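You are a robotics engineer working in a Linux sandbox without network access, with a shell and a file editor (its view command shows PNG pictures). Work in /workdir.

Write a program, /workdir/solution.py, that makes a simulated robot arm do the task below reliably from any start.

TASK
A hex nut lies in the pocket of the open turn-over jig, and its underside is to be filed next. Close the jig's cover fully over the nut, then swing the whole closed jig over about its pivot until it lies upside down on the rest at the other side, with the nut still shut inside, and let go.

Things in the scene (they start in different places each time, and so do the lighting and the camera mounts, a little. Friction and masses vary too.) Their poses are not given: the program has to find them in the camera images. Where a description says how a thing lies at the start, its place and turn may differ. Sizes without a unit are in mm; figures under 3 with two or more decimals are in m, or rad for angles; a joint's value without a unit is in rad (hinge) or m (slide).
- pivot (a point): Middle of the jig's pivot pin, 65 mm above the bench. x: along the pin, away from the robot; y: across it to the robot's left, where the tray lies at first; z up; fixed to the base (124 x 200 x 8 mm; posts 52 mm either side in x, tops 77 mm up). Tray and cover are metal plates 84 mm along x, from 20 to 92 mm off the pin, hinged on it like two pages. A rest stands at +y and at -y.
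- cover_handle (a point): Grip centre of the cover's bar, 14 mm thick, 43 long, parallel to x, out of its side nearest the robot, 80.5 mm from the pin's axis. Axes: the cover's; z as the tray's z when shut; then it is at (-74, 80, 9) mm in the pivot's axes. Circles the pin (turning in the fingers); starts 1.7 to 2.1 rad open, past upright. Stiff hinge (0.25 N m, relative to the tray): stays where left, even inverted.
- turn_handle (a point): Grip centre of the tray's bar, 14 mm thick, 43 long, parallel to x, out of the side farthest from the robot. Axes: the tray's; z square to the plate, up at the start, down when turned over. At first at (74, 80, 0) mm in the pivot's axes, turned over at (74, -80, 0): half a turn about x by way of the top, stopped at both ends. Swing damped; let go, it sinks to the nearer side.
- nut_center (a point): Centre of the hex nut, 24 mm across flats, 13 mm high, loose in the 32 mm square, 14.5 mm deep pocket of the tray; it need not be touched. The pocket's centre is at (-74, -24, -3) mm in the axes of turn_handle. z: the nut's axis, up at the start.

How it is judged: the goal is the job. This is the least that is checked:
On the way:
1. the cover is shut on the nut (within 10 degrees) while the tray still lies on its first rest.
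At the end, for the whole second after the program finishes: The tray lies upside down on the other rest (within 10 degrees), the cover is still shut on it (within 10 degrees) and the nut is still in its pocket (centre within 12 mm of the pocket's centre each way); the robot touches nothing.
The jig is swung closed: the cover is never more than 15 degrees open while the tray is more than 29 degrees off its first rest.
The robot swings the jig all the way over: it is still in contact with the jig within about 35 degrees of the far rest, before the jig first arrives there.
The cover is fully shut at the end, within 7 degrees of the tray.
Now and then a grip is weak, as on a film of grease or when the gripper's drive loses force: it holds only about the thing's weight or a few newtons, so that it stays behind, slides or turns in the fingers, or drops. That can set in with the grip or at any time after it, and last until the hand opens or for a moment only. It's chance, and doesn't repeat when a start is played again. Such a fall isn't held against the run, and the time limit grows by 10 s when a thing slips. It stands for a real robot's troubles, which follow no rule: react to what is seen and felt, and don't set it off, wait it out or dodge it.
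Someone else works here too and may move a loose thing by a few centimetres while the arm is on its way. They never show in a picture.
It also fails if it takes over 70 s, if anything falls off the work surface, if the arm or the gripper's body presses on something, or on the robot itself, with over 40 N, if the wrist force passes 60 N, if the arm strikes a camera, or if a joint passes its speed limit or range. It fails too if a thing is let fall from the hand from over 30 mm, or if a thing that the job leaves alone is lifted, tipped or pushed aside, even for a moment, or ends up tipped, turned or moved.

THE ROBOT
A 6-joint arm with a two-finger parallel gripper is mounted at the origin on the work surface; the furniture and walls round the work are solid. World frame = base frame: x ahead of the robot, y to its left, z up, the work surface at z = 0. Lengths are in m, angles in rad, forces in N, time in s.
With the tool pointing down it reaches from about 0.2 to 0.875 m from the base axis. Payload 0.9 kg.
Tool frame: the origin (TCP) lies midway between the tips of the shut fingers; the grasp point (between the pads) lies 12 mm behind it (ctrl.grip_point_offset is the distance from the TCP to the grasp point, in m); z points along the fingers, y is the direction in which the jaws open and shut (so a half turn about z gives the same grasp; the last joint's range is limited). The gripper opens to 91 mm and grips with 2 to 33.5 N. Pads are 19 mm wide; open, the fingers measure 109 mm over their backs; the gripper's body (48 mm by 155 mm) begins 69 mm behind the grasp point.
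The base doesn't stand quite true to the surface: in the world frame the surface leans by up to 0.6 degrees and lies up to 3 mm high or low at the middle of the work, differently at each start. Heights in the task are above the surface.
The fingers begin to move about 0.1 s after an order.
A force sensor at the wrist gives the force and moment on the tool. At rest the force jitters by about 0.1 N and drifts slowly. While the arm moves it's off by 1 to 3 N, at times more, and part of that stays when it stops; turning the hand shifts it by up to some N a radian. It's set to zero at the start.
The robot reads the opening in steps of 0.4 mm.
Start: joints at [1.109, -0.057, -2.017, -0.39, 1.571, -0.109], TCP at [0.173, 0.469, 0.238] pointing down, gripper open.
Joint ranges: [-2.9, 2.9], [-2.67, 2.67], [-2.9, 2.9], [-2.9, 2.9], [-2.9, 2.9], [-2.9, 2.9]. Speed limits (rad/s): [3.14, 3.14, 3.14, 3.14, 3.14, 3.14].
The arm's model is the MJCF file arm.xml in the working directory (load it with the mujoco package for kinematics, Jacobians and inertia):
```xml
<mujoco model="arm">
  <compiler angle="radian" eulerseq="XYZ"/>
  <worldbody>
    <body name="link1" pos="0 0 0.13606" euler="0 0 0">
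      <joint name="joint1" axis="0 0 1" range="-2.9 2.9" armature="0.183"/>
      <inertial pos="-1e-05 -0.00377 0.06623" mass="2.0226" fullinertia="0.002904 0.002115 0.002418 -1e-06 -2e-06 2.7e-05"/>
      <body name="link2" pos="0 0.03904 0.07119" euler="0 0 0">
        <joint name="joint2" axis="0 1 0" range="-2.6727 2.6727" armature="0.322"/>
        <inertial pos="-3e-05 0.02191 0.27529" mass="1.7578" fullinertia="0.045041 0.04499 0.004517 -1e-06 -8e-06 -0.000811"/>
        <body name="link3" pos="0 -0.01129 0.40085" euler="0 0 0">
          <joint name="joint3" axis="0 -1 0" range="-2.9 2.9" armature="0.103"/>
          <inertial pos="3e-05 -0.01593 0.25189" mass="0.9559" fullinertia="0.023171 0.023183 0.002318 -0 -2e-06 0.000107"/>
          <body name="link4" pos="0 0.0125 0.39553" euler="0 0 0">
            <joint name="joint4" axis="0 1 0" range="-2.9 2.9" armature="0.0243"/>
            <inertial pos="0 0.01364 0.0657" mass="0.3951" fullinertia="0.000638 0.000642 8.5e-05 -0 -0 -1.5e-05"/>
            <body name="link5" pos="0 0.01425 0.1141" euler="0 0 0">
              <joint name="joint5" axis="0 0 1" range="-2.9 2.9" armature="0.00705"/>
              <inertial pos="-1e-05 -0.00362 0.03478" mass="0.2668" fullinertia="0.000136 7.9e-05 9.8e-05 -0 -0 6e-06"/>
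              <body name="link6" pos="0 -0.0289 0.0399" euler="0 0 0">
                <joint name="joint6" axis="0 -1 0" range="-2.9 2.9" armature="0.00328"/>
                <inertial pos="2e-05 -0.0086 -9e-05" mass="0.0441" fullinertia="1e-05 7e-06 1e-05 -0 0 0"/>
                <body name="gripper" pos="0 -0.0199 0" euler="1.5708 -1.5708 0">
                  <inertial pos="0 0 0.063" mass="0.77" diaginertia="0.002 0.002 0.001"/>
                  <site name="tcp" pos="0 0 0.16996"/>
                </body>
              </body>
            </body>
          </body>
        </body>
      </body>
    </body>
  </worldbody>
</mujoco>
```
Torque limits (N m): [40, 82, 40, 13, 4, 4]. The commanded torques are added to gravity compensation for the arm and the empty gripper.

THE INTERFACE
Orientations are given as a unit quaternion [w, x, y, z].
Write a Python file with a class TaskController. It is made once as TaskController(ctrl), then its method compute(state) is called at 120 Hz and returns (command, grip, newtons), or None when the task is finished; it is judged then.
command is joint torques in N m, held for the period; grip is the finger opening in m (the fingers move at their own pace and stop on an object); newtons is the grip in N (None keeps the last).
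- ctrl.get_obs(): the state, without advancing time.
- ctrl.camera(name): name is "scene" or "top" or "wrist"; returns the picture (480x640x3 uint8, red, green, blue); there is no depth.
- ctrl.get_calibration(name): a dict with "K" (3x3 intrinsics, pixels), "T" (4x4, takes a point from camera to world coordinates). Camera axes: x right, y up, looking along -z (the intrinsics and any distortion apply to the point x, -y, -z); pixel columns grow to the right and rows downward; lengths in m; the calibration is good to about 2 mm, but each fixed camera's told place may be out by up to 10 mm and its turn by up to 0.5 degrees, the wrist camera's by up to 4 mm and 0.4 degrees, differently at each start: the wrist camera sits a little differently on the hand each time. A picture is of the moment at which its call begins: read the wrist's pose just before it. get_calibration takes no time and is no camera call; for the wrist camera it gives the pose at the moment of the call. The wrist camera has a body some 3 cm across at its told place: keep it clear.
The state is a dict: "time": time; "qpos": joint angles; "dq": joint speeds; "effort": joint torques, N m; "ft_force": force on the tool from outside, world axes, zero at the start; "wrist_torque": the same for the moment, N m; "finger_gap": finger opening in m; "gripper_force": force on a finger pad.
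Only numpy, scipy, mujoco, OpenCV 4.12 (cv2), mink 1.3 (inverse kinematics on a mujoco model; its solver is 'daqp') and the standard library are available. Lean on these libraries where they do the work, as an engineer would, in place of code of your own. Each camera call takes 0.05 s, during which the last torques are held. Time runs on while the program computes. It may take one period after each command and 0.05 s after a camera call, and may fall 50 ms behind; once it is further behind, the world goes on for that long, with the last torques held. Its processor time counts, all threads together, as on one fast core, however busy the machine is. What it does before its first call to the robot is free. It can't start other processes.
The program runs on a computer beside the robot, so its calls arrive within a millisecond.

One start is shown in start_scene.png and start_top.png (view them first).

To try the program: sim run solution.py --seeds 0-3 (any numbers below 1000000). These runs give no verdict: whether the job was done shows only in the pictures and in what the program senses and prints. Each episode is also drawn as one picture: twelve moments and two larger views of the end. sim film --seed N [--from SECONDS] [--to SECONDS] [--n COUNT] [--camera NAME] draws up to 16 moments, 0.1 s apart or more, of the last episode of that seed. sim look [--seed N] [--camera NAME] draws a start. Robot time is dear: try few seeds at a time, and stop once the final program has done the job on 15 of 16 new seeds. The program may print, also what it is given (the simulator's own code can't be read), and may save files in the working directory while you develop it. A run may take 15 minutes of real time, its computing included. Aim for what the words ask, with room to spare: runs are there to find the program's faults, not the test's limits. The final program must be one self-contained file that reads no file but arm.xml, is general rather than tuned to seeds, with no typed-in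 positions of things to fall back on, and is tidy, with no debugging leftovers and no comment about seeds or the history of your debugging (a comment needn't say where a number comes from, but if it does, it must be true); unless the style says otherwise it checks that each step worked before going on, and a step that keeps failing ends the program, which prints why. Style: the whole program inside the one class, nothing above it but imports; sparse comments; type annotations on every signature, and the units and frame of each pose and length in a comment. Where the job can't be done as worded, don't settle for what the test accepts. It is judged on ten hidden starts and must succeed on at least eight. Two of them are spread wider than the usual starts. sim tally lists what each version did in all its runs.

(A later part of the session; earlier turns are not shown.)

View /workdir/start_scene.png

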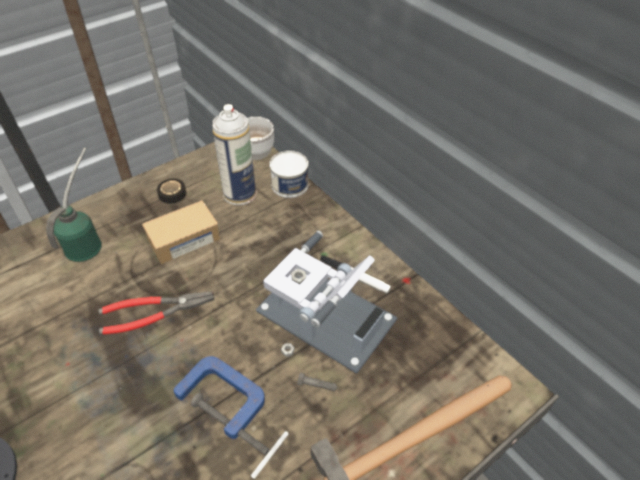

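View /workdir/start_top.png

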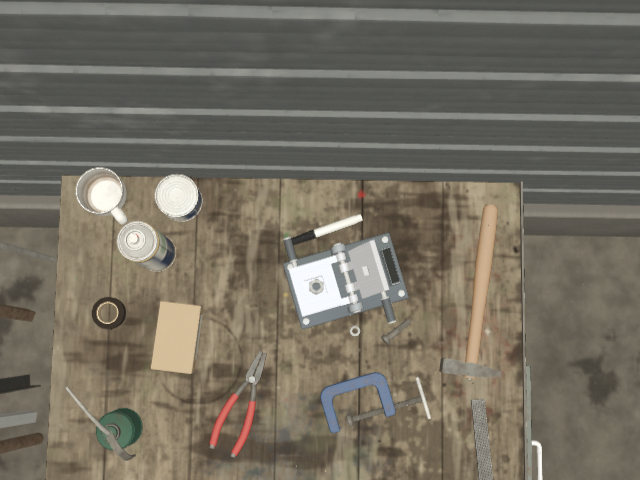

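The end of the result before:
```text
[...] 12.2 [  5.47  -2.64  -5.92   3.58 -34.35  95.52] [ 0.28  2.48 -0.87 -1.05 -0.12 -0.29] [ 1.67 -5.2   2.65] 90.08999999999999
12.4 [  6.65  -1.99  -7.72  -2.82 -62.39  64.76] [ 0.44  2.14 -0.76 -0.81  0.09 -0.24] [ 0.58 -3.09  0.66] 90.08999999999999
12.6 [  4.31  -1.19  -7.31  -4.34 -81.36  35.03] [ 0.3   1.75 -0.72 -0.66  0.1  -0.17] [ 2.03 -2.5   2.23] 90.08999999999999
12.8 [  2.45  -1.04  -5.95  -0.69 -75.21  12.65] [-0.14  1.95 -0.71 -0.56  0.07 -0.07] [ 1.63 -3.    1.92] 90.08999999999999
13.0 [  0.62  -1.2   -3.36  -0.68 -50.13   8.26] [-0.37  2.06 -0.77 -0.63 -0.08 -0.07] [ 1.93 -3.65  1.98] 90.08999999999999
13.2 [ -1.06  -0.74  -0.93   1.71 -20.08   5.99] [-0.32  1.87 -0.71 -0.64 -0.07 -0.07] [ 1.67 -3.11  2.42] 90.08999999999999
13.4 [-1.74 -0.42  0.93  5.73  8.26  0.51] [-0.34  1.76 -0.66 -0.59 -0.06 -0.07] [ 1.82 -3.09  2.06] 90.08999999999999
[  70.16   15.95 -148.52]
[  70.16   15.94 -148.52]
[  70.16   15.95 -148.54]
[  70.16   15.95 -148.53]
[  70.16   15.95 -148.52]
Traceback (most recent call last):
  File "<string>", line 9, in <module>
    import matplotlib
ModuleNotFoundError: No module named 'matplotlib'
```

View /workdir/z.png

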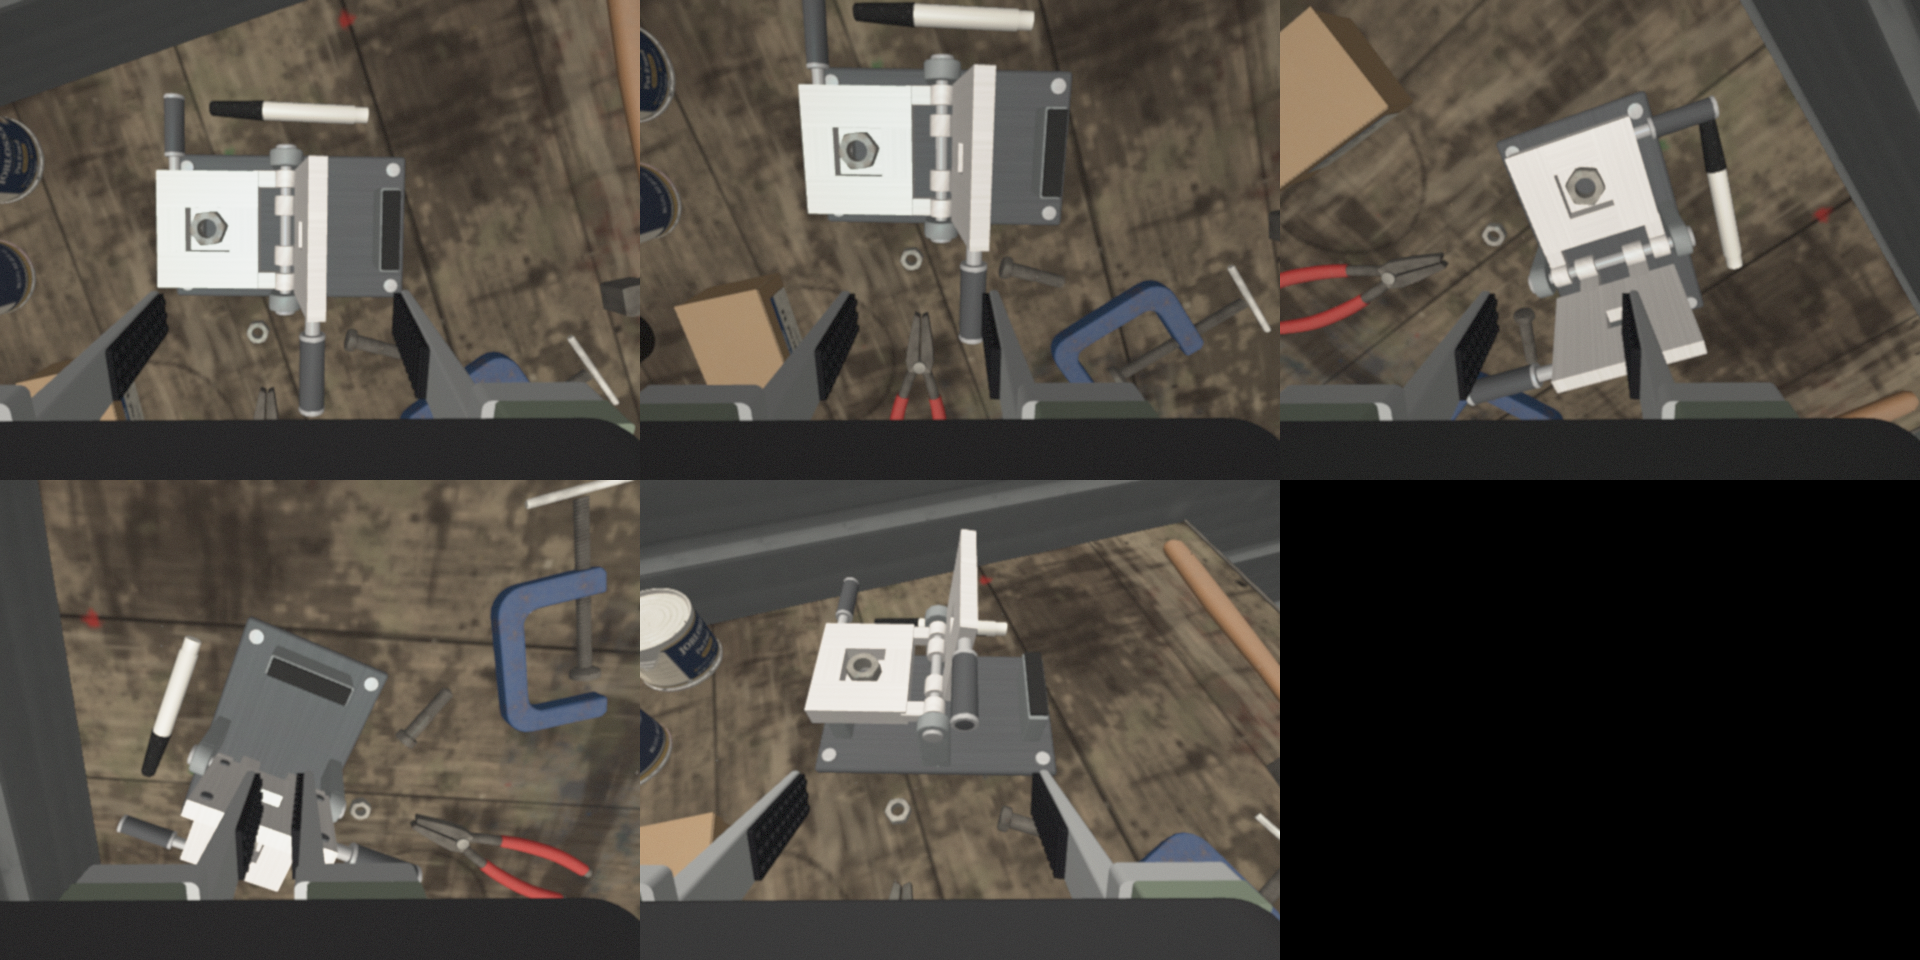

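```bash
cd /workdir; cat > tri.py <<'E'
import pickle,cv2,numpy as np
np.set_printoptions(precision=1,suppress=True,linewidth=200)
L,P=pickle.load(open('data/p1.pkl','rb'))
def tri(o):
    A=0;b=0
    for i,(u,v) in o.items():
        K,T=P[i][0]['K'],P[i][0]['T'];d=T[:3,:3]@(np.linalg.inv(K)@[u%640,v%480,1]*[1,-1,-1]);d/=np.linalg.norm(d)
        N=np.eye(3)-np.outer(d,d);A=A+N;b=b+N@T[:3,3]
    return np.linalg.solve(A,b)*1000
F=dict(b1={0:(393,170),1:(1058,86),3:(256,636)},b2={0:(390,286),1:(1049,213),3:(371,684),4:(1042,758)},b3={2:(1512,152),4:(829,754)},
t1={0:(156,170),1:(798,85),2:(1629,115),4:(826,623)},t2={0:(159,287),1:(808,213),2:(1506,159),4:(805,710)},
p1={0:(382,190),1:(1047,109),3:(273,657),4:(1024,654)},p2={0:(398,270),1:(1060,197),3:(347,704),4:(1047,715)})
X={k:tri(v) for k,v in F.items()}
for k in X: print(k,X[k])
c=(X['b1']+X['b3'])/2;c[2]=0;y=X['b3']-X['b2'];y[2]=0;y/=np.linalg.norm(y);R=np.array([np.cross(y,[0,0,1]),y,[0,0,1]])
print(c,np.arctan2(R[0,1],R[0,0]))
for k in X: print(k,R@(X[k]-c))
a=P[0][1][80:430,130:430,::-1];b=P[4][1][0:350,140:440,::-1]
cv2.imwrite('z.png',cv2.resize(cv2.hconcat([a,b]),None,fx=3,fy=3,interpolation=cv2.INTER_CUBIC))
E
python tri.py
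```

View /workdir/z.png

```text
b1 [563.5 -98.6  21.7]
b2 [469.6 -66.1  16.9]
b3 [528.2  97.2  13.3]
t1 [615.7  71.   71.2]
t2 [536.2  98.   71.4]
p1 [550.7 -83.4  41.6]
p2 [489.1 -68.1  61. ]
[545.8  -0.7   0. ] -0.34429573049481904
b1 [ 49.7 -86.2  21.7]
b2 [-49.7 -87.3  16.9]
b3 [-49.7  86.2  13.3]
t1 [41.5 91.1 71.2]
t2 [-42.4  89.7  71.4]
p1 [ 32.4 -76.2  41.6]
p2 [-30.7 -82.6  61. ]
```

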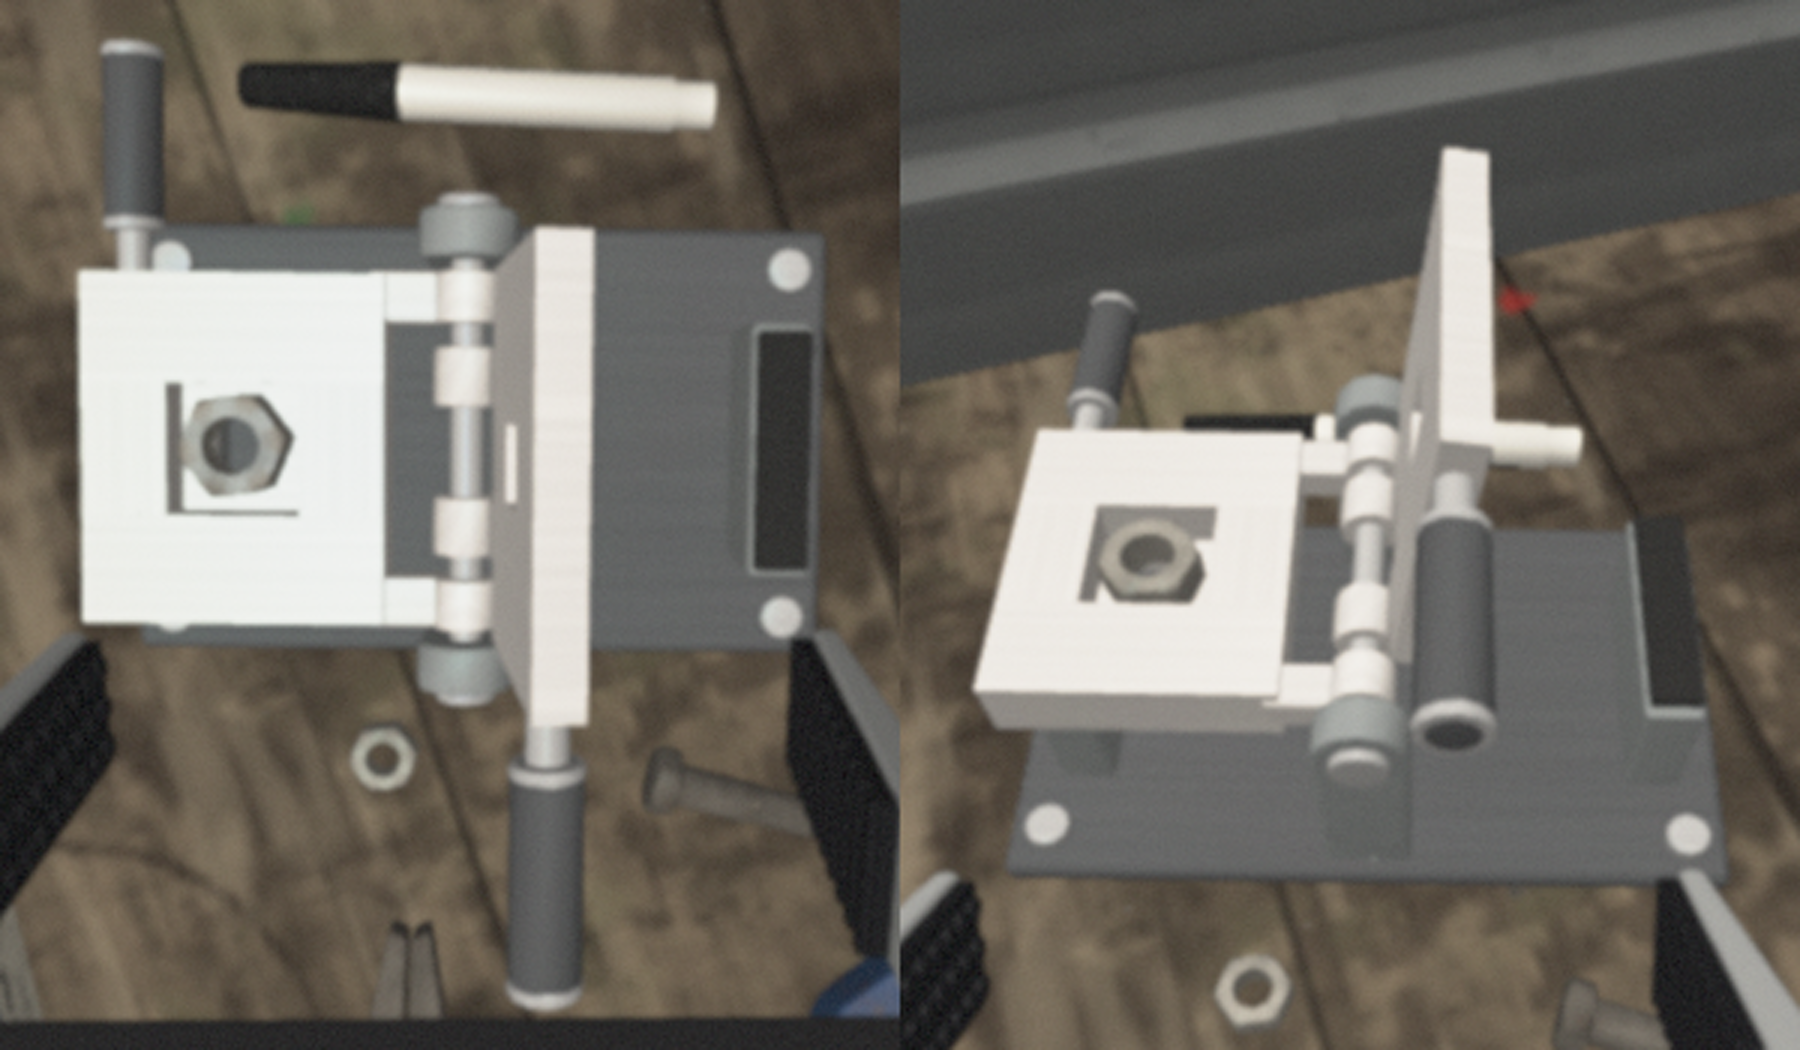

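```bash
cd /workdir; cat > solution.py <<'E'
import itertools
from typing import Any, Generator, Optional

import cv2
import mujoco
import numpy as np
from scipy.linalg import eigh
from scipy.optimize import least_squares
from scipy.spatial.transform import Rotation


class TaskController:
    """Shuts the turn-over jig's cover, then swings the closed jig onto its far rest.

    A "jig" is [x, y, z, yaw, tray angle, cover angle]: the pivot's place (m, world), its turn
    about the vertical, and each plate's turn about the pin from the first rest (rad).
    The steps of the job are generators that yield once per control period.
    """

    class Failure(Exception):
        """A step could not be done."""

    DT = 1 / 120  # s
    BASE, TRAY, COVER = 0, 1, 2

    # Jig shape: mm, in each part's own axes, with the origin at the pivot.
    BOXES = (  # part, low corner, high corner
        (BASE, (-62, -100, -65), (62, 100, -57)),
        (BASE, (-31, -87, -17), (31, -73, -14)),
        (TRAY, (-42, 20, -13), (42, 92, 4)),
        (COVER, (-42, 20, 4), (42, 92, 14)),
    )
    RODS = (  # parallel to x: part, centre, length, radius
        (TRAY, (74, 80, 0), 43, 7),
        (COVER, (-74, 80, 9), 43, 7),
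        (BASE, (52, 0, 0), 12, 12),
        (BASE, (-52, 0, 0), 12, 12),
    )
    BOLT, BOLT_RADIUS = (50, 88, -54), 5.5  # mirrored to the base's four corners
    PIVOT_HEIGHT = 0.065  # m above the bench
    HANDLES = {TRAY: (0.074, 0.080, 0.0), COVER: (-0.074, 0.080, 0.009)}  # m, part's axes
    OPEN_ANGLE = 1.9  # rad, middle of the cover's starting range

    def __init__(self, ctrl: Any) -> None:
        cv2.setNumThreads(1)
        self.ctrl = ctrl
        self.outline = self.sample_outline()

    # ---- Vision ----

    def sample_outline(self) -> tuple[np.ndarray, ...]:
        """Edge samples: part, point (m), unit tangent (part's axes), rod radius (m) or 0."""
        rows = []
        for part, low, high in self.BOXES:
            corners = np.array(list(itertools.product(*zip(low, high))), float)
            for a, b in itertools.combinations(corners, 2):
                if np.count_nonzero(b - a) == 1:
                    length = np.linalg.norm(b - a)
                    for point in np.linspace(a, b, int(length / 5) + 1)[1:-1]:
                        rows.append((part, point, (b - a) / length, 0))
        along = np.array([1.0, 0, 0])
        for part, centre, length, radius in self.RODS:
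            for x, side in itertools.product(np.arange(3, length - 2, 3) - length / 2, (-1, 1)):
                rows.append((part, centre + x * along, side * along, radius))
        for sx, sy, turn in itertools.product((-1, 1), (-1, 1), np.arange(12) * np.pi / 6):
            out = np.array([np.cos(turn), np.sin(turn), 0])
            point = np.multiply(self.BOLT, (sx, sy, 1)) + self.BOLT_RADIUS * out
            rows.append((self.BASE, point, np.cross((0, 0, 1), out), 0))
        parts, points, tangents, radii = map(np.array, zip(*rows))
        return parts, points / 1000, tangents, radii / 1000

    @staticmethod
    def part_axes(jig: np.ndarray) -> np.ndarray:
        """Rotations to the world from the axes of the base, the tray and the cover."""
        return Rotation.from_euler("ZX", [(jig[3], a) for a in (0, jig[4], jig[5])]).as_matrix()

    @staticmethod
    def project(points: np.ndarray, calib: dict) -> np.ndarray:
        """Pixels (column, row) of points (m, world)."""
        rays = ((points - calib["T"][:3, 3]) @ calib["T"][:3, :3] * (1, -1, -1)) @ calib["K"].T
        return rays[..., :2] / rays[..., 2:]

    @staticmethod
    def unproject(pixel: np.ndarray, height: float, calib: dict) -> np.ndarray:
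        """The point (m, world) seen at a pixel, given its height (m, world)."""
        ray = calib["T"][:3, :3] @ (np.linalg.solve(calib["K"], (*pixel, 1)) * (1, -1, -1))
        eye = calib["T"][:3, 3]
        return eye + ray * (height - eye[2]) / ray[2]

    def edges(self, jig: np.ndarray, calib: dict) -> tuple[np.ndarray, ...]:
        """The outline as a camera would see it: pixels, unit image normals, points (m, world)."""
        parts, points, tangents, radii = self.outline
        axes = self.part_axes(jig)[parts]
        points = np.einsum("nij,nj->ni", axes, points) + jig[:3]
        tangents = np.einsum("nij,nj->ni", axes, tangents)
        side = np.cross(tangents, points - calib["T"][:3, 3])
        points += side * (radii / np.linalg.norm(side, axis=1))[:, None]
        pixels = self.project(points, calib)
        normals = (self.project(points + 1e-3 * tangents, calib) - pixels)[:, ::-1] * (1, -1)
        return pixels, normals / np.linalg.norm(normals, axis=1, keepdims=True), points

    def visible_edges(self, jig: np.ndarray, calib: dict) -> tuple[np.ndarray, ...]:
        """Pixels, normals and indices of the edge samples that no box of the jig hides."""
        pixels, normals, points = self.edges(jig, calib)
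        axes = self.part_axes(jig)
        seen = np.ones(len(points), bool)
        for part, low, high in self.BOXES:
            start = (points - jig[:3]) @ axes[part] * 1000  # mm, part's axes
            ray = (calib["T"][:3, 3] - points) @ axes[part] + 1e-12
            a, b = (np.add(low, 0.2) - start) / ray, (np.add(high, -0.2) - start) / ray
            enter, leave = np.minimum(a, b).max(axis=1), np.maximum(a, b).min(axis=1)
            seen &= leave < np.maximum(enter, 0)
        return pixels[seen], normals[seen], np.flatnonzero(seen)

    @staticmethod
    def gradient(picture: np.ndarray) -> np.ndarray:
        """Grey levels per pixel along the columns and the rows."""
        grey = cv2.cvtColor(picture, cv2.COLOR_RGB2GRAY).astype(np.float32)
        return np.dstack([cv2.Sobel(grey, -1, 1, 0), cv2.Sobel(grey, -1, 0, 1)]) / 8

    @staticmethod
    def doubled(vectors: np.ndarray) -> np.ndarray:
        """Image vectors squared as complex numbers, which makes opposite directions equal."""
        x, y = vectors[..., 0], vectors[..., 1]
        return np.stack([x * x - y * y, 2 * x * y], axis=-1)

    @staticmethod
    def lookup(image: np.ndarray, pixels: np.ndarray) -> np.ndarray:
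        return cv2.remap(image, pixels.astype(np.float32), None, cv2.INTER_LINEAR)

    def edge_field(self, gradient: np.ndarray) -> np.ndarray:
        """Edge direction at each pixel, with a length near 1 wherever the edge is clear."""
        power = (gradient**2).sum(axis=2, keepdims=True)
        return cv2.GaussianBlur(self.doubled(gradient) / (power + 40), (0, 0), 1.2)

    def search_place(
        self, jig: np.ndarray, yaws: np.ndarray, field: np.ndarray, calib: dict
    ) -> Generator[None, None, np.ndarray]:
        """Slides the outline over the whole picture at each yaw (rad); returns the best jig."""
        found = []
        for yaw in yaws:
            trial = np.r_[jig[:3], yaw, jig[4:]]
            pixels, normals, _ = self.visible_edges(trial, calib)
            origin = pixels.min(axis=0)
            cols, rows = np.rint(pixels - origin).astype(int).T
            template = np.zeros((rows.max() + 1, cols.max() + 1, 2), np.float32)
            np.add.at(template, (rows, cols), self.doubled(normals) / len(rows))
            _, score, _, corner = cv2.minMaxLoc(cv2.matchTemplate(field, template, cv2.TM_CCORR))
            pivot = self.project(jig[:3], calib) + corner - origin
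            trial[:3] = self.unproject(pivot, jig[2], calib)
            found.append((score, trial))
            yield
        return max(found, key=lambda item: item[0])[1]

    def search_angles(
        self, jig: np.ndarray, angles: list[tuple[float, float]], field: np.ndarray, calib: dict
    ) -> Generator[None, None, np.ndarray]:
        """Returns the jig with the (tray, cover) angles (rad) that match the picture best."""
        scores = []
        for pair in angles:
            pixels, normals, _ = self.visible_edges(np.r_[jig[:4], pair], calib)
            scores.append(np.mean(self.lookup(field, pixels[None]) * self.doubled(normals)))
            if len(scores) % 4 == 0:
                yield
        return np.r_[jig[:4], angles[int(np.argmax(scores))]]

    def refine(
        self, jig: np.ndarray, gradient: np.ndarray, calib: dict
    ) -> Generator[None, None, tuple[np.ndarray, float]]:
        """Fits the outline to nearby edges; returns the jig and the share of it that matches."""

        def misfit(trial: np.ndarray) -> np.ndarray:
            return ((self.edges(trial, calib)[0][index] - targets) * normals).sum(axis=1)[clear]

        for reach in (6, 4, 3, 2):  # pixels
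            pixels, normals, index = self.visible_edges(jig, calib)
            steps = np.arange(-reach, reach + 0.1, 0.25)
            profiles = self.lookup(gradient, pixels[:, None] + steps[:, None] * normals[:, None])
            strength = np.abs((profiles * normals[:, None]).sum(axis=2))
            targets = pixels + steps[strength.argmax(axis=1), None] * normals
            clear = strength.max(axis=1) > 4
            if clear.sum() < 50:
                return jig, 0.0
            fit = least_squares(misfit, jig, loss="cauchy", f_scale=0.7, x_scale="jac", max_nfev=6)
            jig = fit.x
            yield
        return jig, float((np.abs(fit.fun) < 1).sum() / len(index))
E
cat > vt.py <<'E'
import pickle,cv2,numpy as np,time
from solution import TaskController as TC
np.set_printoptions(precision=4,suppress=True,linewidth=200)
def run(g):
    try:
        while 1: next(g)
    except StopIteration as e: return e.value
def draw(c,im,j,k,S,W=600):
    px=c.visible_edges(j,k)[0];o=(px.min(0)+px.max(0))/2-W/2/S
    z=cv2.warpAffine(im[...,::-1].copy(),np.c_[np.eye(2)*S,-o*S],(W,W),flags=cv2.INTER_CUBIC)
    for p in px: cv2.circle(z,tuple(np.rint((p-o)*S).astype(int).tolist()),1,(0,0,255),-1)
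    return z
if __name__=='__main__':
    c=TC(None);D=pickle.load(open('data/p0.pkl','rb'));L,P=pickle.load(open('data/p1.pkl','rb'))
    k=D['top'][0];O=[]
    for f in [f'pics/look_{i}.png' for i in range(6,0,-1)]:
        im=cv2.imread(f)[...,::-1].copy();t=time.time();g=c.gradient(im);F=c.edge_field(g)
        j=np.r_[c.unproject((320,240),.065,k),0,0,1.9]
        j=run(c.search_place(j,np.arange(-.9,.91,.06),F,k));print(j,run(c.refine(j,g,k)),time.time()-t);O.append(draw(c,im,j,k,1.8,300))
    j0=j;Q=[]
    for k,im,_,_ in P:
        t=time.time();g=c.gradient(im);F=c.edge_field(g)
        j=run(c.search_place(j0,j0[3]+np.arange(-3,4)*.025,F,k))
        j=run(c.search_angles(j,[(0,a) for a in np.arange(0,2.4,.03)],F,k))
        j,q=run(c.refine(j,g,k));print(j,q,time.time()-t);Q.append(draw(c,im,j,k,2))
    cv2.imwrite('z.png',cv2.vconcat([cv2.hconcat(O),cv2.hconcat([Q[0],Q[2],Q[4]])]))
E
python vt.py
```

View /workdir/z.png

```text
[ 0.5992 -0.0245  0.065  -0.12    0.      1.9   ] (array([ 0.6014, -0.0242,  0.0352, -0.1356,  0.021 ,  1.9336]), 0.7307692307692307) 0.37103772163391113
[ 0.584  -0.1062  0.065  -0.3     0.      1.9   ] (array([ 0.5848, -0.108 ,  0.0629, -0.2697,  0.0481,  1.8818]), 0.7039337474120083) 0.36029553413391113
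[ 0.5546 -0.0263  0.065   0.06    0.      1.9   ] (array([ 0.5541, -0.0271,  0.0449,  0.0772, -0.0068,  1.8112]), 0.625531914893617) 0.37738943099975586
[ 0.5668 -0.0305  0.065  -0.24    0.      1.9   ] (array([ 0.5671, -0.0322,  0.0415, -0.2582,  0.0303,  1.843 ]), 0.7469635627530364) 0.3773467540740967
[ 0.6095 -0.034   0.065   0.3     0.      1.9   ] (array([ 0.611 , -0.0353,  0.0552,  0.3298, -0.0187,  1.8901]), 0.6086956521739131) 0.37458157539367676
[ 0.555  -0.0005  0.065  -0.36    0.      1.9   ] (array([ 0.5549, -0.0011,  0.057 , -0.3403,  0.0835,  1.8332]), 0.7157258064516129) 0.37053704261779785
[ 0.5452 -0.0012  0.0634 -0.3368  0.0755  1.7227] 0.6223404255319149 0.15576481819152832
[ 0.5453 -0.0011  0.0648 -0.3379  0.0581  1.7261] 0.5946666666666667 0.15308809280395508
[ 0.5473 -0.0054  0.0678 -0.3336 -0.0412  1.7127] 0.5352112676056338 0.15364909172058105
[ 0.5476  0.0034  0.0645 -0.3364  0.0369  1.7118] 0.47147147147147145 0.1542515754699707
[ 0.5467 -0.0013  0.0644 -0.3358  0.012   1.7236] 0.6202830188679245 0.1642451286315918
```

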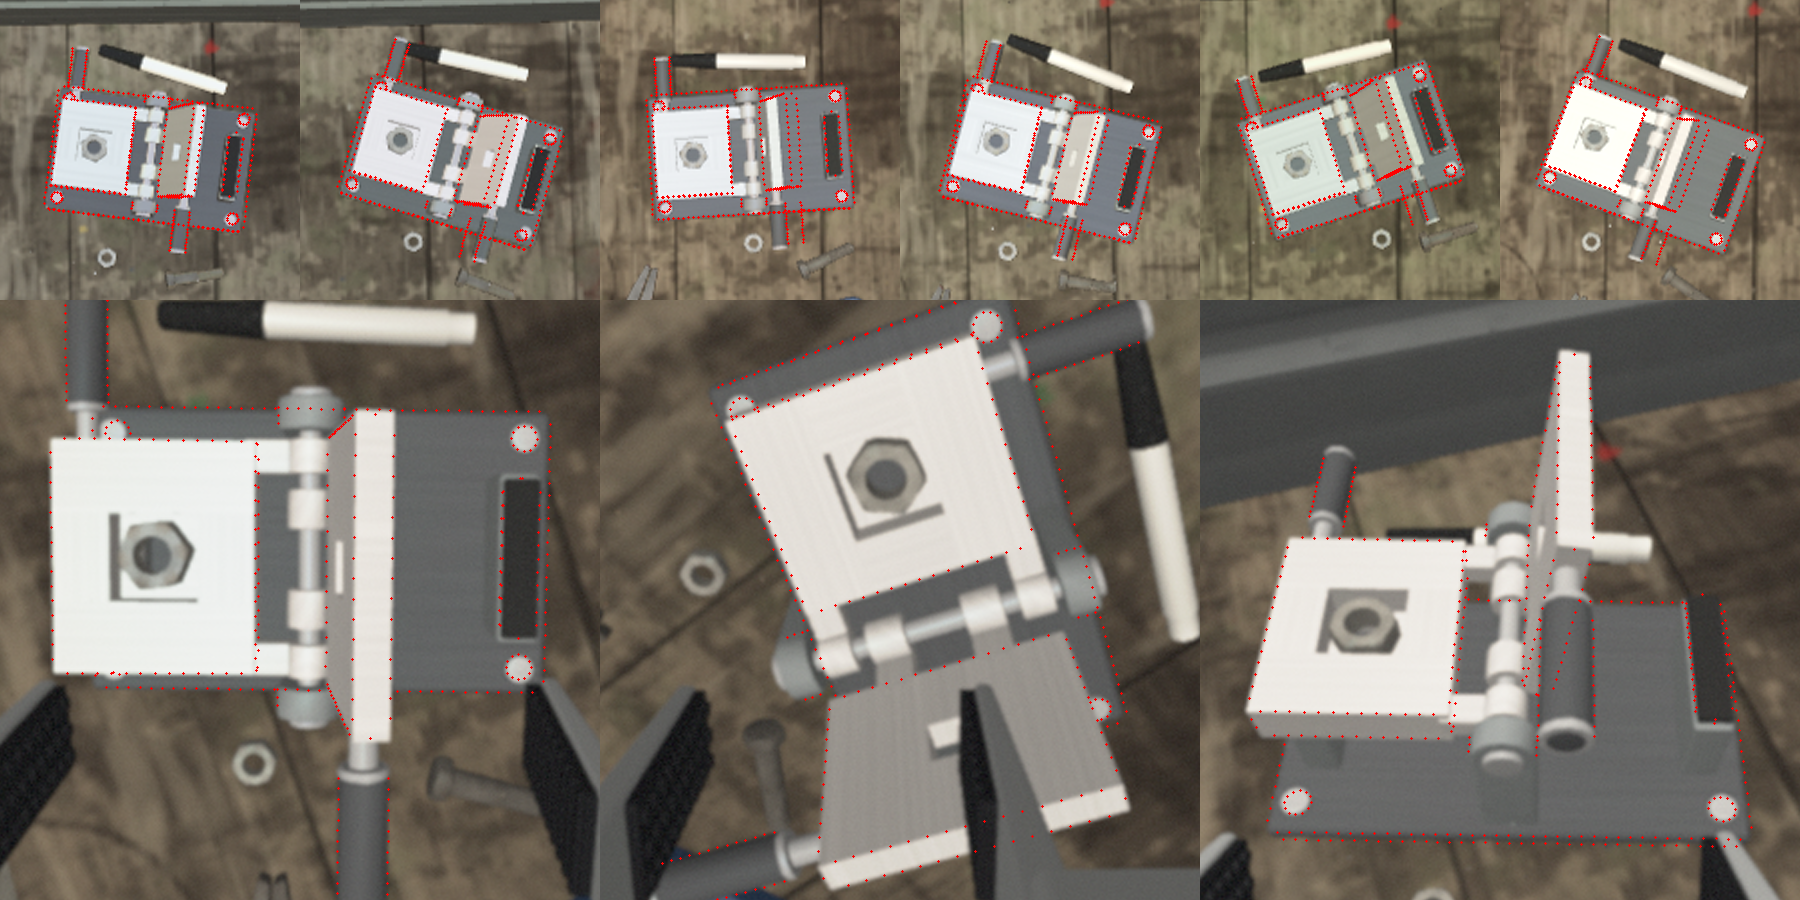

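```bash
cd /workdir; python - <<'E'
s=open('solution.py').read()
s=s.replace("import mujoco\n","import mink\nimport mujoco\n").replace("from scipy.linalg import eigh\n","")
s=s.replace('''    def __init__(self, ctrl: Any) -> None:
        cv2.setNumThreads(1)
        self.ctrl = ctrl
        self.outline = self.sample_outline()
''','''    KP = np.array([700, 900, 500, 80, 36, 6.0])  # N m/rad
    KD = np.array([38, 48, 22, 2.8, 1.1, 0.2])  # N m s/rad
    FRICTION = np.array([0.4, 1.3, 0.9, 0.35, 0.05, 0.05])  # N m
    TORQUE_LIMIT = np.array([40, 82, 40, 13, 4, 4.0])  # N m

    TRAVEL_HEIGHT = 0.34  # m, world z of the hand while it passes over the other things
    VIEW_PLACE = (-0.14, 0.0, 0.17)  # m, the hand in the pivot's axes
    VIEW_PITCH = 0.5  # rad
    PITCH = {TRAY: 0.42, COVER: 0.15}  # rad; leaning back keeps the wrist camera off the wall
    HOLD_DEPTH = 0.018  # m from the fingertips back to "the hand", the point that holds a bar
    STANDOFF = 0.06  # m, back along the fingers
    OPENING = 0.05  # m
    GRIP_FORCE = 15.0  # N
    SEAT_FORCE = 11.0  # N
    JAM_FORCE = 30.0  # N
    ANGLE_TOLERANCE = 0.07  # rad
    TRIES = 4

    def __init__(self, ctrl: Any) -> None:
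        cv2.setNumThreads(1)
        self.ctrl = ctrl
        self.outline = self.sample_outline()
        self.model = mujoco.MjModel.from_xml_path("arm.xml")
        self.model.site("tcp").pos[2] -= self.HOLD_DEPTH
        self.data = mujoco.MjData(self.model)
        self.plan = mink.Configuration(self.model)
        self.reach = mink.FrameTask("tcp", "site", position_cost=1.0, orientation_cost=0.3)
        self.limits = [
            mink.ConfigurationLimit(self.model),
            mink.VelocityLimit(self.model, {f"joint{i}": 2.0 for i in range(1, 7)}),
        ]
        self.jacobian = np.zeros((3, 6))
        self.speed = np.zeros(6)  # rad/s, planned
        self.trim = np.zeros(6)  # N m, integral term
        self.push: Optional[np.ndarray] = None  # N, world; set only while a bar is held
        self.sense(ctrl.get_obs())
        self.plan.update(self.state["qpos"])
        self.goal, self.goal_axes = self.hand, self.hand_axes  # m and rotation, world
        self.opening = self.state["finger_gap"]  # m
        self.steps = self.job()

    def compute(self, state: dict) -> Optional[tuple[np.ndarray, float, float]]:
        self.sense(state)
        try:
            next(self.steps)
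        except StopIteration:
            return None
        except self.Failure as reason:
            print(f"Stopped: {reason}")
            return None
        return self.torques(), self.opening, self.GRIP_FORCE

    # ---- The job ----

    def job(self) -> Generator[None, None, None]:
        """Looks at the jig before and after every swing, and does what is still to be done."""
        jig = yield from self.find_jig()
        yield from self.travel_to(jig)
        tries = {self.COVER: 0, self.TRAY: 0}
        while True:
            jig = yield from self.inspect(jig)
            if jig[5] - jig[4] > self.ANGLE_TOLERANCE:
                part, end, step = self.COVER, 0.0, "shut the cover"
                if jig[4] > np.pi / 4:
                    raise self.Failure("the jig is open with its tray off the first rest")
            elif jig[4] < np.pi - self.ANGLE_TOLERANCE:
                part, end, step = self.TRAY, np.pi, "turn the jig over"
            else:
                print("Done: the jig lies shut and upside down on the far rest.")
                return
            if tries[part] == self.TRIES:
                raise self.Failure(f"could not {step} in {self.TRIES} tries")
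            tries[part] += 1
            try:
                yield from self.grasp(jig, part)
                yield from self.swing(jig, part, end)
            except self.Failure as reason:
                print(f"Try {tries[part]} to {step}: {reason}")
            yield from self.let_go()

    def find_jig(self) -> Generator[None, None, np.ndarray]:
        """A rough jig from the top camera."""
        for _ in range(self.TRIES):
            calib = self.ctrl.get_calibration("top")
            gradient = self.gradient(self.ctrl.camera("top"))
            field = self.edge_field(gradient)
            middle = self.unproject(calib["K"][:2, 2], self.PIVOT_HEIGHT, calib)
            jig = np.r_[middle, 0, 0, self.OPEN_ANGLE]
            jig = yield from self.search_place(jig, np.linspace(-1.2, 1.2, 41), field, calib)
            _, match = yield from self.refine(jig, gradient, calib)
            if match > 0.4:
                return jig
        raise self.Failure("the top camera does not show the jig")

    def travel_to(self, jig: np.ndarray) -> Generator[None, None, None]:
        view = jig[:3] + self.part_axes(jig)[self.BASE] @ self.VIEW_PLACE  # m, world
        yield from self.move(np.r_[self.goal[:2], self.TRAVEL_HEIGHT], self.goal_axes)
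        axes = self.tool_axes(jig[3], self.VIEW_PITCH)
        yield from self.move(np.r_[view[:2], self.TRAVEL_HEIGHT], axes)

    def inspect(self, jig: np.ndarray) -> Generator[None, None, np.ndarray]:
        """Measures the jig afresh with the wrist camera."""
        sweep = np.linspace(0, np.pi, 80)
        angles = [(0.0, a) for a in sweep] + [(a, a) for a in sweep]
        for attempt in range(self.TRIES):
            view = jig[:3] + self.part_axes(jig)[self.BASE] @ self.VIEW_PLACE  # m, world
            yield from self.move(view + (0, 0, 0.02 * attempt), self.tool_axes(jig[3], self.VIEW_PITCH))
            yield from self.wait(0.3)
            calib = self.ctrl.get_calibration("wrist")
            gradient = self.gradient(self.ctrl.camera("wrist"))
            field = self.edge_field(gradient)
            yaws = jig[3] + 0.03 * np.arange(-2 - 4 * attempt, 3 + 4 * attempt)
            seen = yield from self.search_place(jig, yaws, field, calib)
            seen = yield from self.search_angles(seen, angles, field, calib)
            seen, match = yield from self.refine(seen, gradient, calib)
            if match > 0.45 and abs(seen[2] - self.PIVOT_HEIGHT) < 0.015:
                # The camera's mount and the bench's height are about equally uncertain.
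                seen[2] = (seen[2] + self.PIVOT_HEIGHT) / 2
                return seen
        raise self.Failure("the wrist camera does not show the jig clearly")

    def handle(self, jig: np.ndarray, part: int, angle: float) -> np.ndarray:
        """Grip centre (m, world) of a part's bar with the part turned to an angle (rad)."""
        return jig[:3] + Rotation.from_euler("ZX", (jig[3], angle)).apply(self.HANDLES[part])

    def grasp(self, jig: np.ndarray, part: int) -> Generator[None, None, None]:
        bar = self.handle(jig, part, jig[3 + part])  # m, world
        axes = self.tool_axes(jig[3], self.PITCH[part])
        self.opening = self.OPENING
        yield from self.move(bar - self.STANDOFF * axes[:, 2], axes)
        tare = self.state["ft_force"]
        for _ in self.move(bar, axes, speed=0.07):
            if np.linalg.norm(self.state["ft_force"] - tare) > self.SEAT_FORCE:
                raise self.Failure("the fingers met something on the way to the bar")
            yield
        yield from self.wait(0.15)
        self.opening, self.push = 0.0, np.zeros(3)
        yield from self.wait(0.7)
        if not 0.010 < self.state["finger_gap"] < 0.019:
            raise self.Failure("the fingers did not close on the bar")

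    def swing(self, jig: np.ndarray, part: int, end: float) -> Generator[None, None, None]:
        """Carries the held bar round the pin until its stop is felt near the end angle (rad)."""
        start = jig[3 + part]
        sense = np.sign(end - start)
        pin = self.part_axes(jig)[self.BASE][:, 0]
        tare = self.state["ft_force"]
        angle, rate, drive, load = start, 0.0, 0.0, 0.0  # rad, rad/s, N, N
        while (left := sense * (end - angle)) > -0.22:
            rate = min(rate + 1.5 * self.DT, 0.8, max(0.2, 2 * left))
            angle += sense * rate * self.DT
            tangent = sense * np.cross(pin, self.goal - jig[:3])
            tangent /= np.linalg.norm(tangent)
            # Integral action along the arc only, so the arm stays springy towards the pin.
            drive = np.clip(drive + 3000 * self.DT * tangent @ (self.goal - self.hand), -15, 15)
            self.goal, self.push = self.handle(jig, part, angle), drive * tangent
            yield
            force = self.state["ft_force"] - tare
            load += 0.25 * (-force @ tangent - load)
            if self.state["finger_gap"] < 0.007:
                raise self.Failure("the bar slipped out of the fingers")
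            if np.linalg.norm(force) > self.JAM_FORCE:
                raise self.Failure("the swing jammed")
            if left < 0.1 and load > self.SEAT_FORCE:
                return
        raise self.Failure("no stop was felt at the end of the swing")

    def let_go(self) -> Generator[None, None, None]:
        """Takes the load off the bar, opens the fingers and backs away along them."""
        self.push = np.zeros(3)
        yield from self.move(self.hand, self.goal_axes)
        self.opening = self.OPENING
        yield from self.wait(0.5)
        self.push = None
        if self.state["finger_gap"] < self.OPENING / 2:
            raise self.Failure("the fingers did not open")
        yield from self.move(self.goal - self.STANDOFF * self.goal_axes[:, 2], self.goal_axes)
        self.opening = 0.09

    # ---- Arm ----

    def sense(self, state: dict) -> None:
        self.state = state
        self.data.qpos[:] = state["qpos"]
        mujoco.mj_forward(self.model, self.data)
        site = self.data.site("tcp")
        mujoco.mj_jacSite(self.model, self.data, self.jacobian, None, site.id)
        self.hand, self.hand_axes = site.xpos.copy(), site.xmat.reshape(3, 3).copy()  # m, world

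    def torques(self) -> np.ndarray:
        """Joint servo (N m) towards the hand's goal pose."""
        turn = mink.SO3.from_matrix(self.goal_axes)
        self.reach.set_target(mink.SE3.from_rotation_and_translation(turn, self.goal))
        speed = mink.solve_ik(self.plan, [self.reach], self.DT, "daqp", 1e-6, limits=self.limits)
        error = self.plan.q - self.state["qpos"]
        self.plan.integrate_inplace(speed, self.DT)
        torque = np.zeros(6)
        mujoco.mj_mulM(self.model, self.data, torque, np.clip((speed - self.speed) / self.DT, -6, 6))
        self.speed = speed
        if self.push is None:
            bound = self.TORQUE_LIMIT / 12
            self.trim = np.clip(self.trim + 3 * self.DT * self.KP * error, -bound, bound)
        else:
            torque += self.push @ self.jacobian
        torque += self.KP * error + self.KD * (speed - self.state["dq"])
        torque += self.trim + self.FRICTION * np.tanh(speed / 0.02)
        return np.clip(torque, -self.TORQUE_LIMIT, self.TORQUE_LIMIT)

    @staticmethod
    def tool_axes(yaw: float, pitch: float, roll: float = 0.0) -> np.ndarray:
        """Tool rotation (world): fingers down, jaws across the pin, tips pitched ahead (rad)."""
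        return Rotation.from_euler("ZXY", (yaw, roll, -pitch)).as_matrix() * (1, -1, -1)

    def move(
        self, place: np.ndarray, axes: np.ndarray, speed: float = 0.25
    ) -> Generator[None, None, None]:
        """Moves the hand straight to a place (m, world) and rotation, at a mean speed (m/s)."""
        start, start_axes = self.goal, self.goal_axes
        turn = Rotation.from_matrix(axes @ start_axes.T).as_rotvec()
        length = np.linalg.norm(place - start)
        duration = max(0.2, length / speed, np.sqrt(8 * length), np.linalg.norm(turn) / 0.7)
        for u in np.linspace(0, 1, int(duration / self.DT)):
            share = u**3 * (10 - 15 * u + 6 * u**2)
            self.goal = start + share * (place - start)
            self.goal_axes = Rotation.from_rotvec(share * turn).as_matrix() @ start_axes
            yield

    def wait(self, seconds: float) -> Generator[None, None, None]:
        until = self.state["time"] + seconds
        while self.state["time"] < until:
            yield
''')
s=s.replace('''        self, jig: np.ndarray, yaws: np.ndarray, field: np.ndarray, calib: dict
    ) -> Generator[None, None, np.ndarray]:
        """Slides the outline over the whole picture at each yaw (rad); returns the best jig."""
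        found = []
        for yaw in yaws:
            trial = np.r_[jig[:3], yaw, jig[4:]]
            pixels, normals, _ = self.visible_edges(trial, calib)''','''        self, guesses: list[np.ndarray], field: np.ndarray, calib: dict
    ) -> Generator[None, None, np.ndarray]:
        """Slides each guessed jig over the whole picture; returns the best one at its best place."""
        found = []
        for jig in guesses:
            pixels, normals, _ = self.visible_edges(jig, calib)''')
s=s.replace('''            trial[:3] = self.unproject(pivot, jig[2], calib)
            found.append((score, trial))''','''            found.append((score, np.r_[self.unproject(pivot, jig[2], calib), jig[3:]]))''')
s=s.replace('''            jig = np.r_[middle, 0, 0, self.OPEN_ANGLE]
            jig = yield from self.search_place(jig, np.linspace(-1.2, 1.2, 41), field, calib)''','''            guesses = [np.r_[middle, yaw, 0, self.OPEN_ANGLE] for yaw in np.linspace(-1.2, 1.2, 41)]
            jig = yield from self.search_place(guesses, field, calib)''')
s=s.replace('''            seen = yield from self.search_place(jig, yaws, field, calib)''','''            guesses = [np.r_[jig[:3], yaw, pair] for yaw in yaws for pair in stages]
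            seen = yield from self.search_place(guesses, field, calib)''')
s=s.replace('''        sweep = np.linspace''','''        stages = ((0, self.OPEN_ANGLE), (0, 0), (np.pi, np.pi))
        sweep = np.linspace''')
s=s.replace('''jig[3:]]))
            yield
''','''jig[3:]]))
            yield from self.wait(2 * self.DT)
''')
open('solution.py','w').write(s)
E
cat > wrap.txt <<'E'

import pickle, time
Base = TaskController
class TaskController(Base):
    def __init__(s, c):
        s.L=[]; s.P=[]; s.ph=0; cam=c.camera
        class C:
            get_obs=staticmethod(c.get_obs); get_calibration=staticmethod(c.get_calibration)
            def camera(_,n):
                k=c.get_calibration(n); im=cam(n); s.P.append([n,k,im]); return im
        np.set_printoptions(precision=4,suppress=True,linewidth=200)
        super().__init__(C())
    def refine(s,*a):
        r=yield from super().refine(*a); print(round(s.state['time'],1),s.P[-1][0],r[0],round(r[1],2)); s.P[-1].append(r); return r
    def swing(s,jig,part,end):
        s.ph=part; s.J=jig; n=len(s.L)
        try: yield from super().swing(jig,part,end)
        finally:
            s.ph=0; A=np.array(s.L[n:]); f=A[:,8:11]-A[0,8:11]
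            print(' swing',part,'t %.1f-%.1f'%(A[0,0],A[-1,0]),'end',A[-1,5:8].round(1),'Fmax %.1f'%np.linalg.norm(f,axis=1).max(),'gap %.1f..%.1f'%(A[:,11].min(),A[:,11].max()),'pad %.1f..%.1f'%(A[:,12].min(),A[:,12].max()))
    def compute(s,st):
        r=super().compute(st)
        J=getattr(s,'J',np.zeros(6)); R=s.part_axes(J)[0]
        s.L.append(np.r_[st['time'],s.ph,(s.goal-J[:3])@R*1e3,(s.hand-J[:3])@R*1e3,st['ft_force']@R,st['finger_gap']*1e3,st['gripper_force'],(s.plan.q-st['qpos'])*1e3,st['qpos'],st['dq'],st['wrist_torque']@R])
        if r is None:
            f='data/r_%d.pkl'%(time.time()*1000%1e9); pickle.dump((np.array(s.L),s.P),open(f,'wb')); print(f)
        return r
E
cat solution.py wrap.txt > dev.py; sim run dev.py --seeds 0
```

```text
seed 0: ran (29.23 s)
  peaks (forces smoothed over 0.04 s; joint_speed as a share of its limit): {'wrist_N': 20.56, 'joint_speed': 0.33}
  printed:
    1.1 top [ 0.5549 -0.0012  0.0576 -0.341   0.0465  1.832 ] 0.72
    6.2 wrist [ 0.5464 -0.0008  0.064  -0.3368  0.0265  1.7277] 0.6
     swing 2 t 8.6-12.1 end [-73.1  80.1   4.5] Fmax 17.4 gap 12.7..13.9 pad 14.8..15.1
    15.6 wrist [ 0.5469 -0.0008  0.0644 -0.3342  0.0025  0.0161] 0.5
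     swing 1 t 18.7-24.1 end [ 74.8 -80.5  -5.4] Fmax 18.3 gap 13.1..13.9 pad 14.9..15.1
    27.9 wrist [ 0.5457 -0.0012  0.067  -0.3377  3.143   3.1625] 0.53
    Done: the jig lies shut and upside down on the far rest.
    data/r_188140463.pkl
seed 0 drawn, picture: /workdir/pics/film_3_0.png
1 run
```

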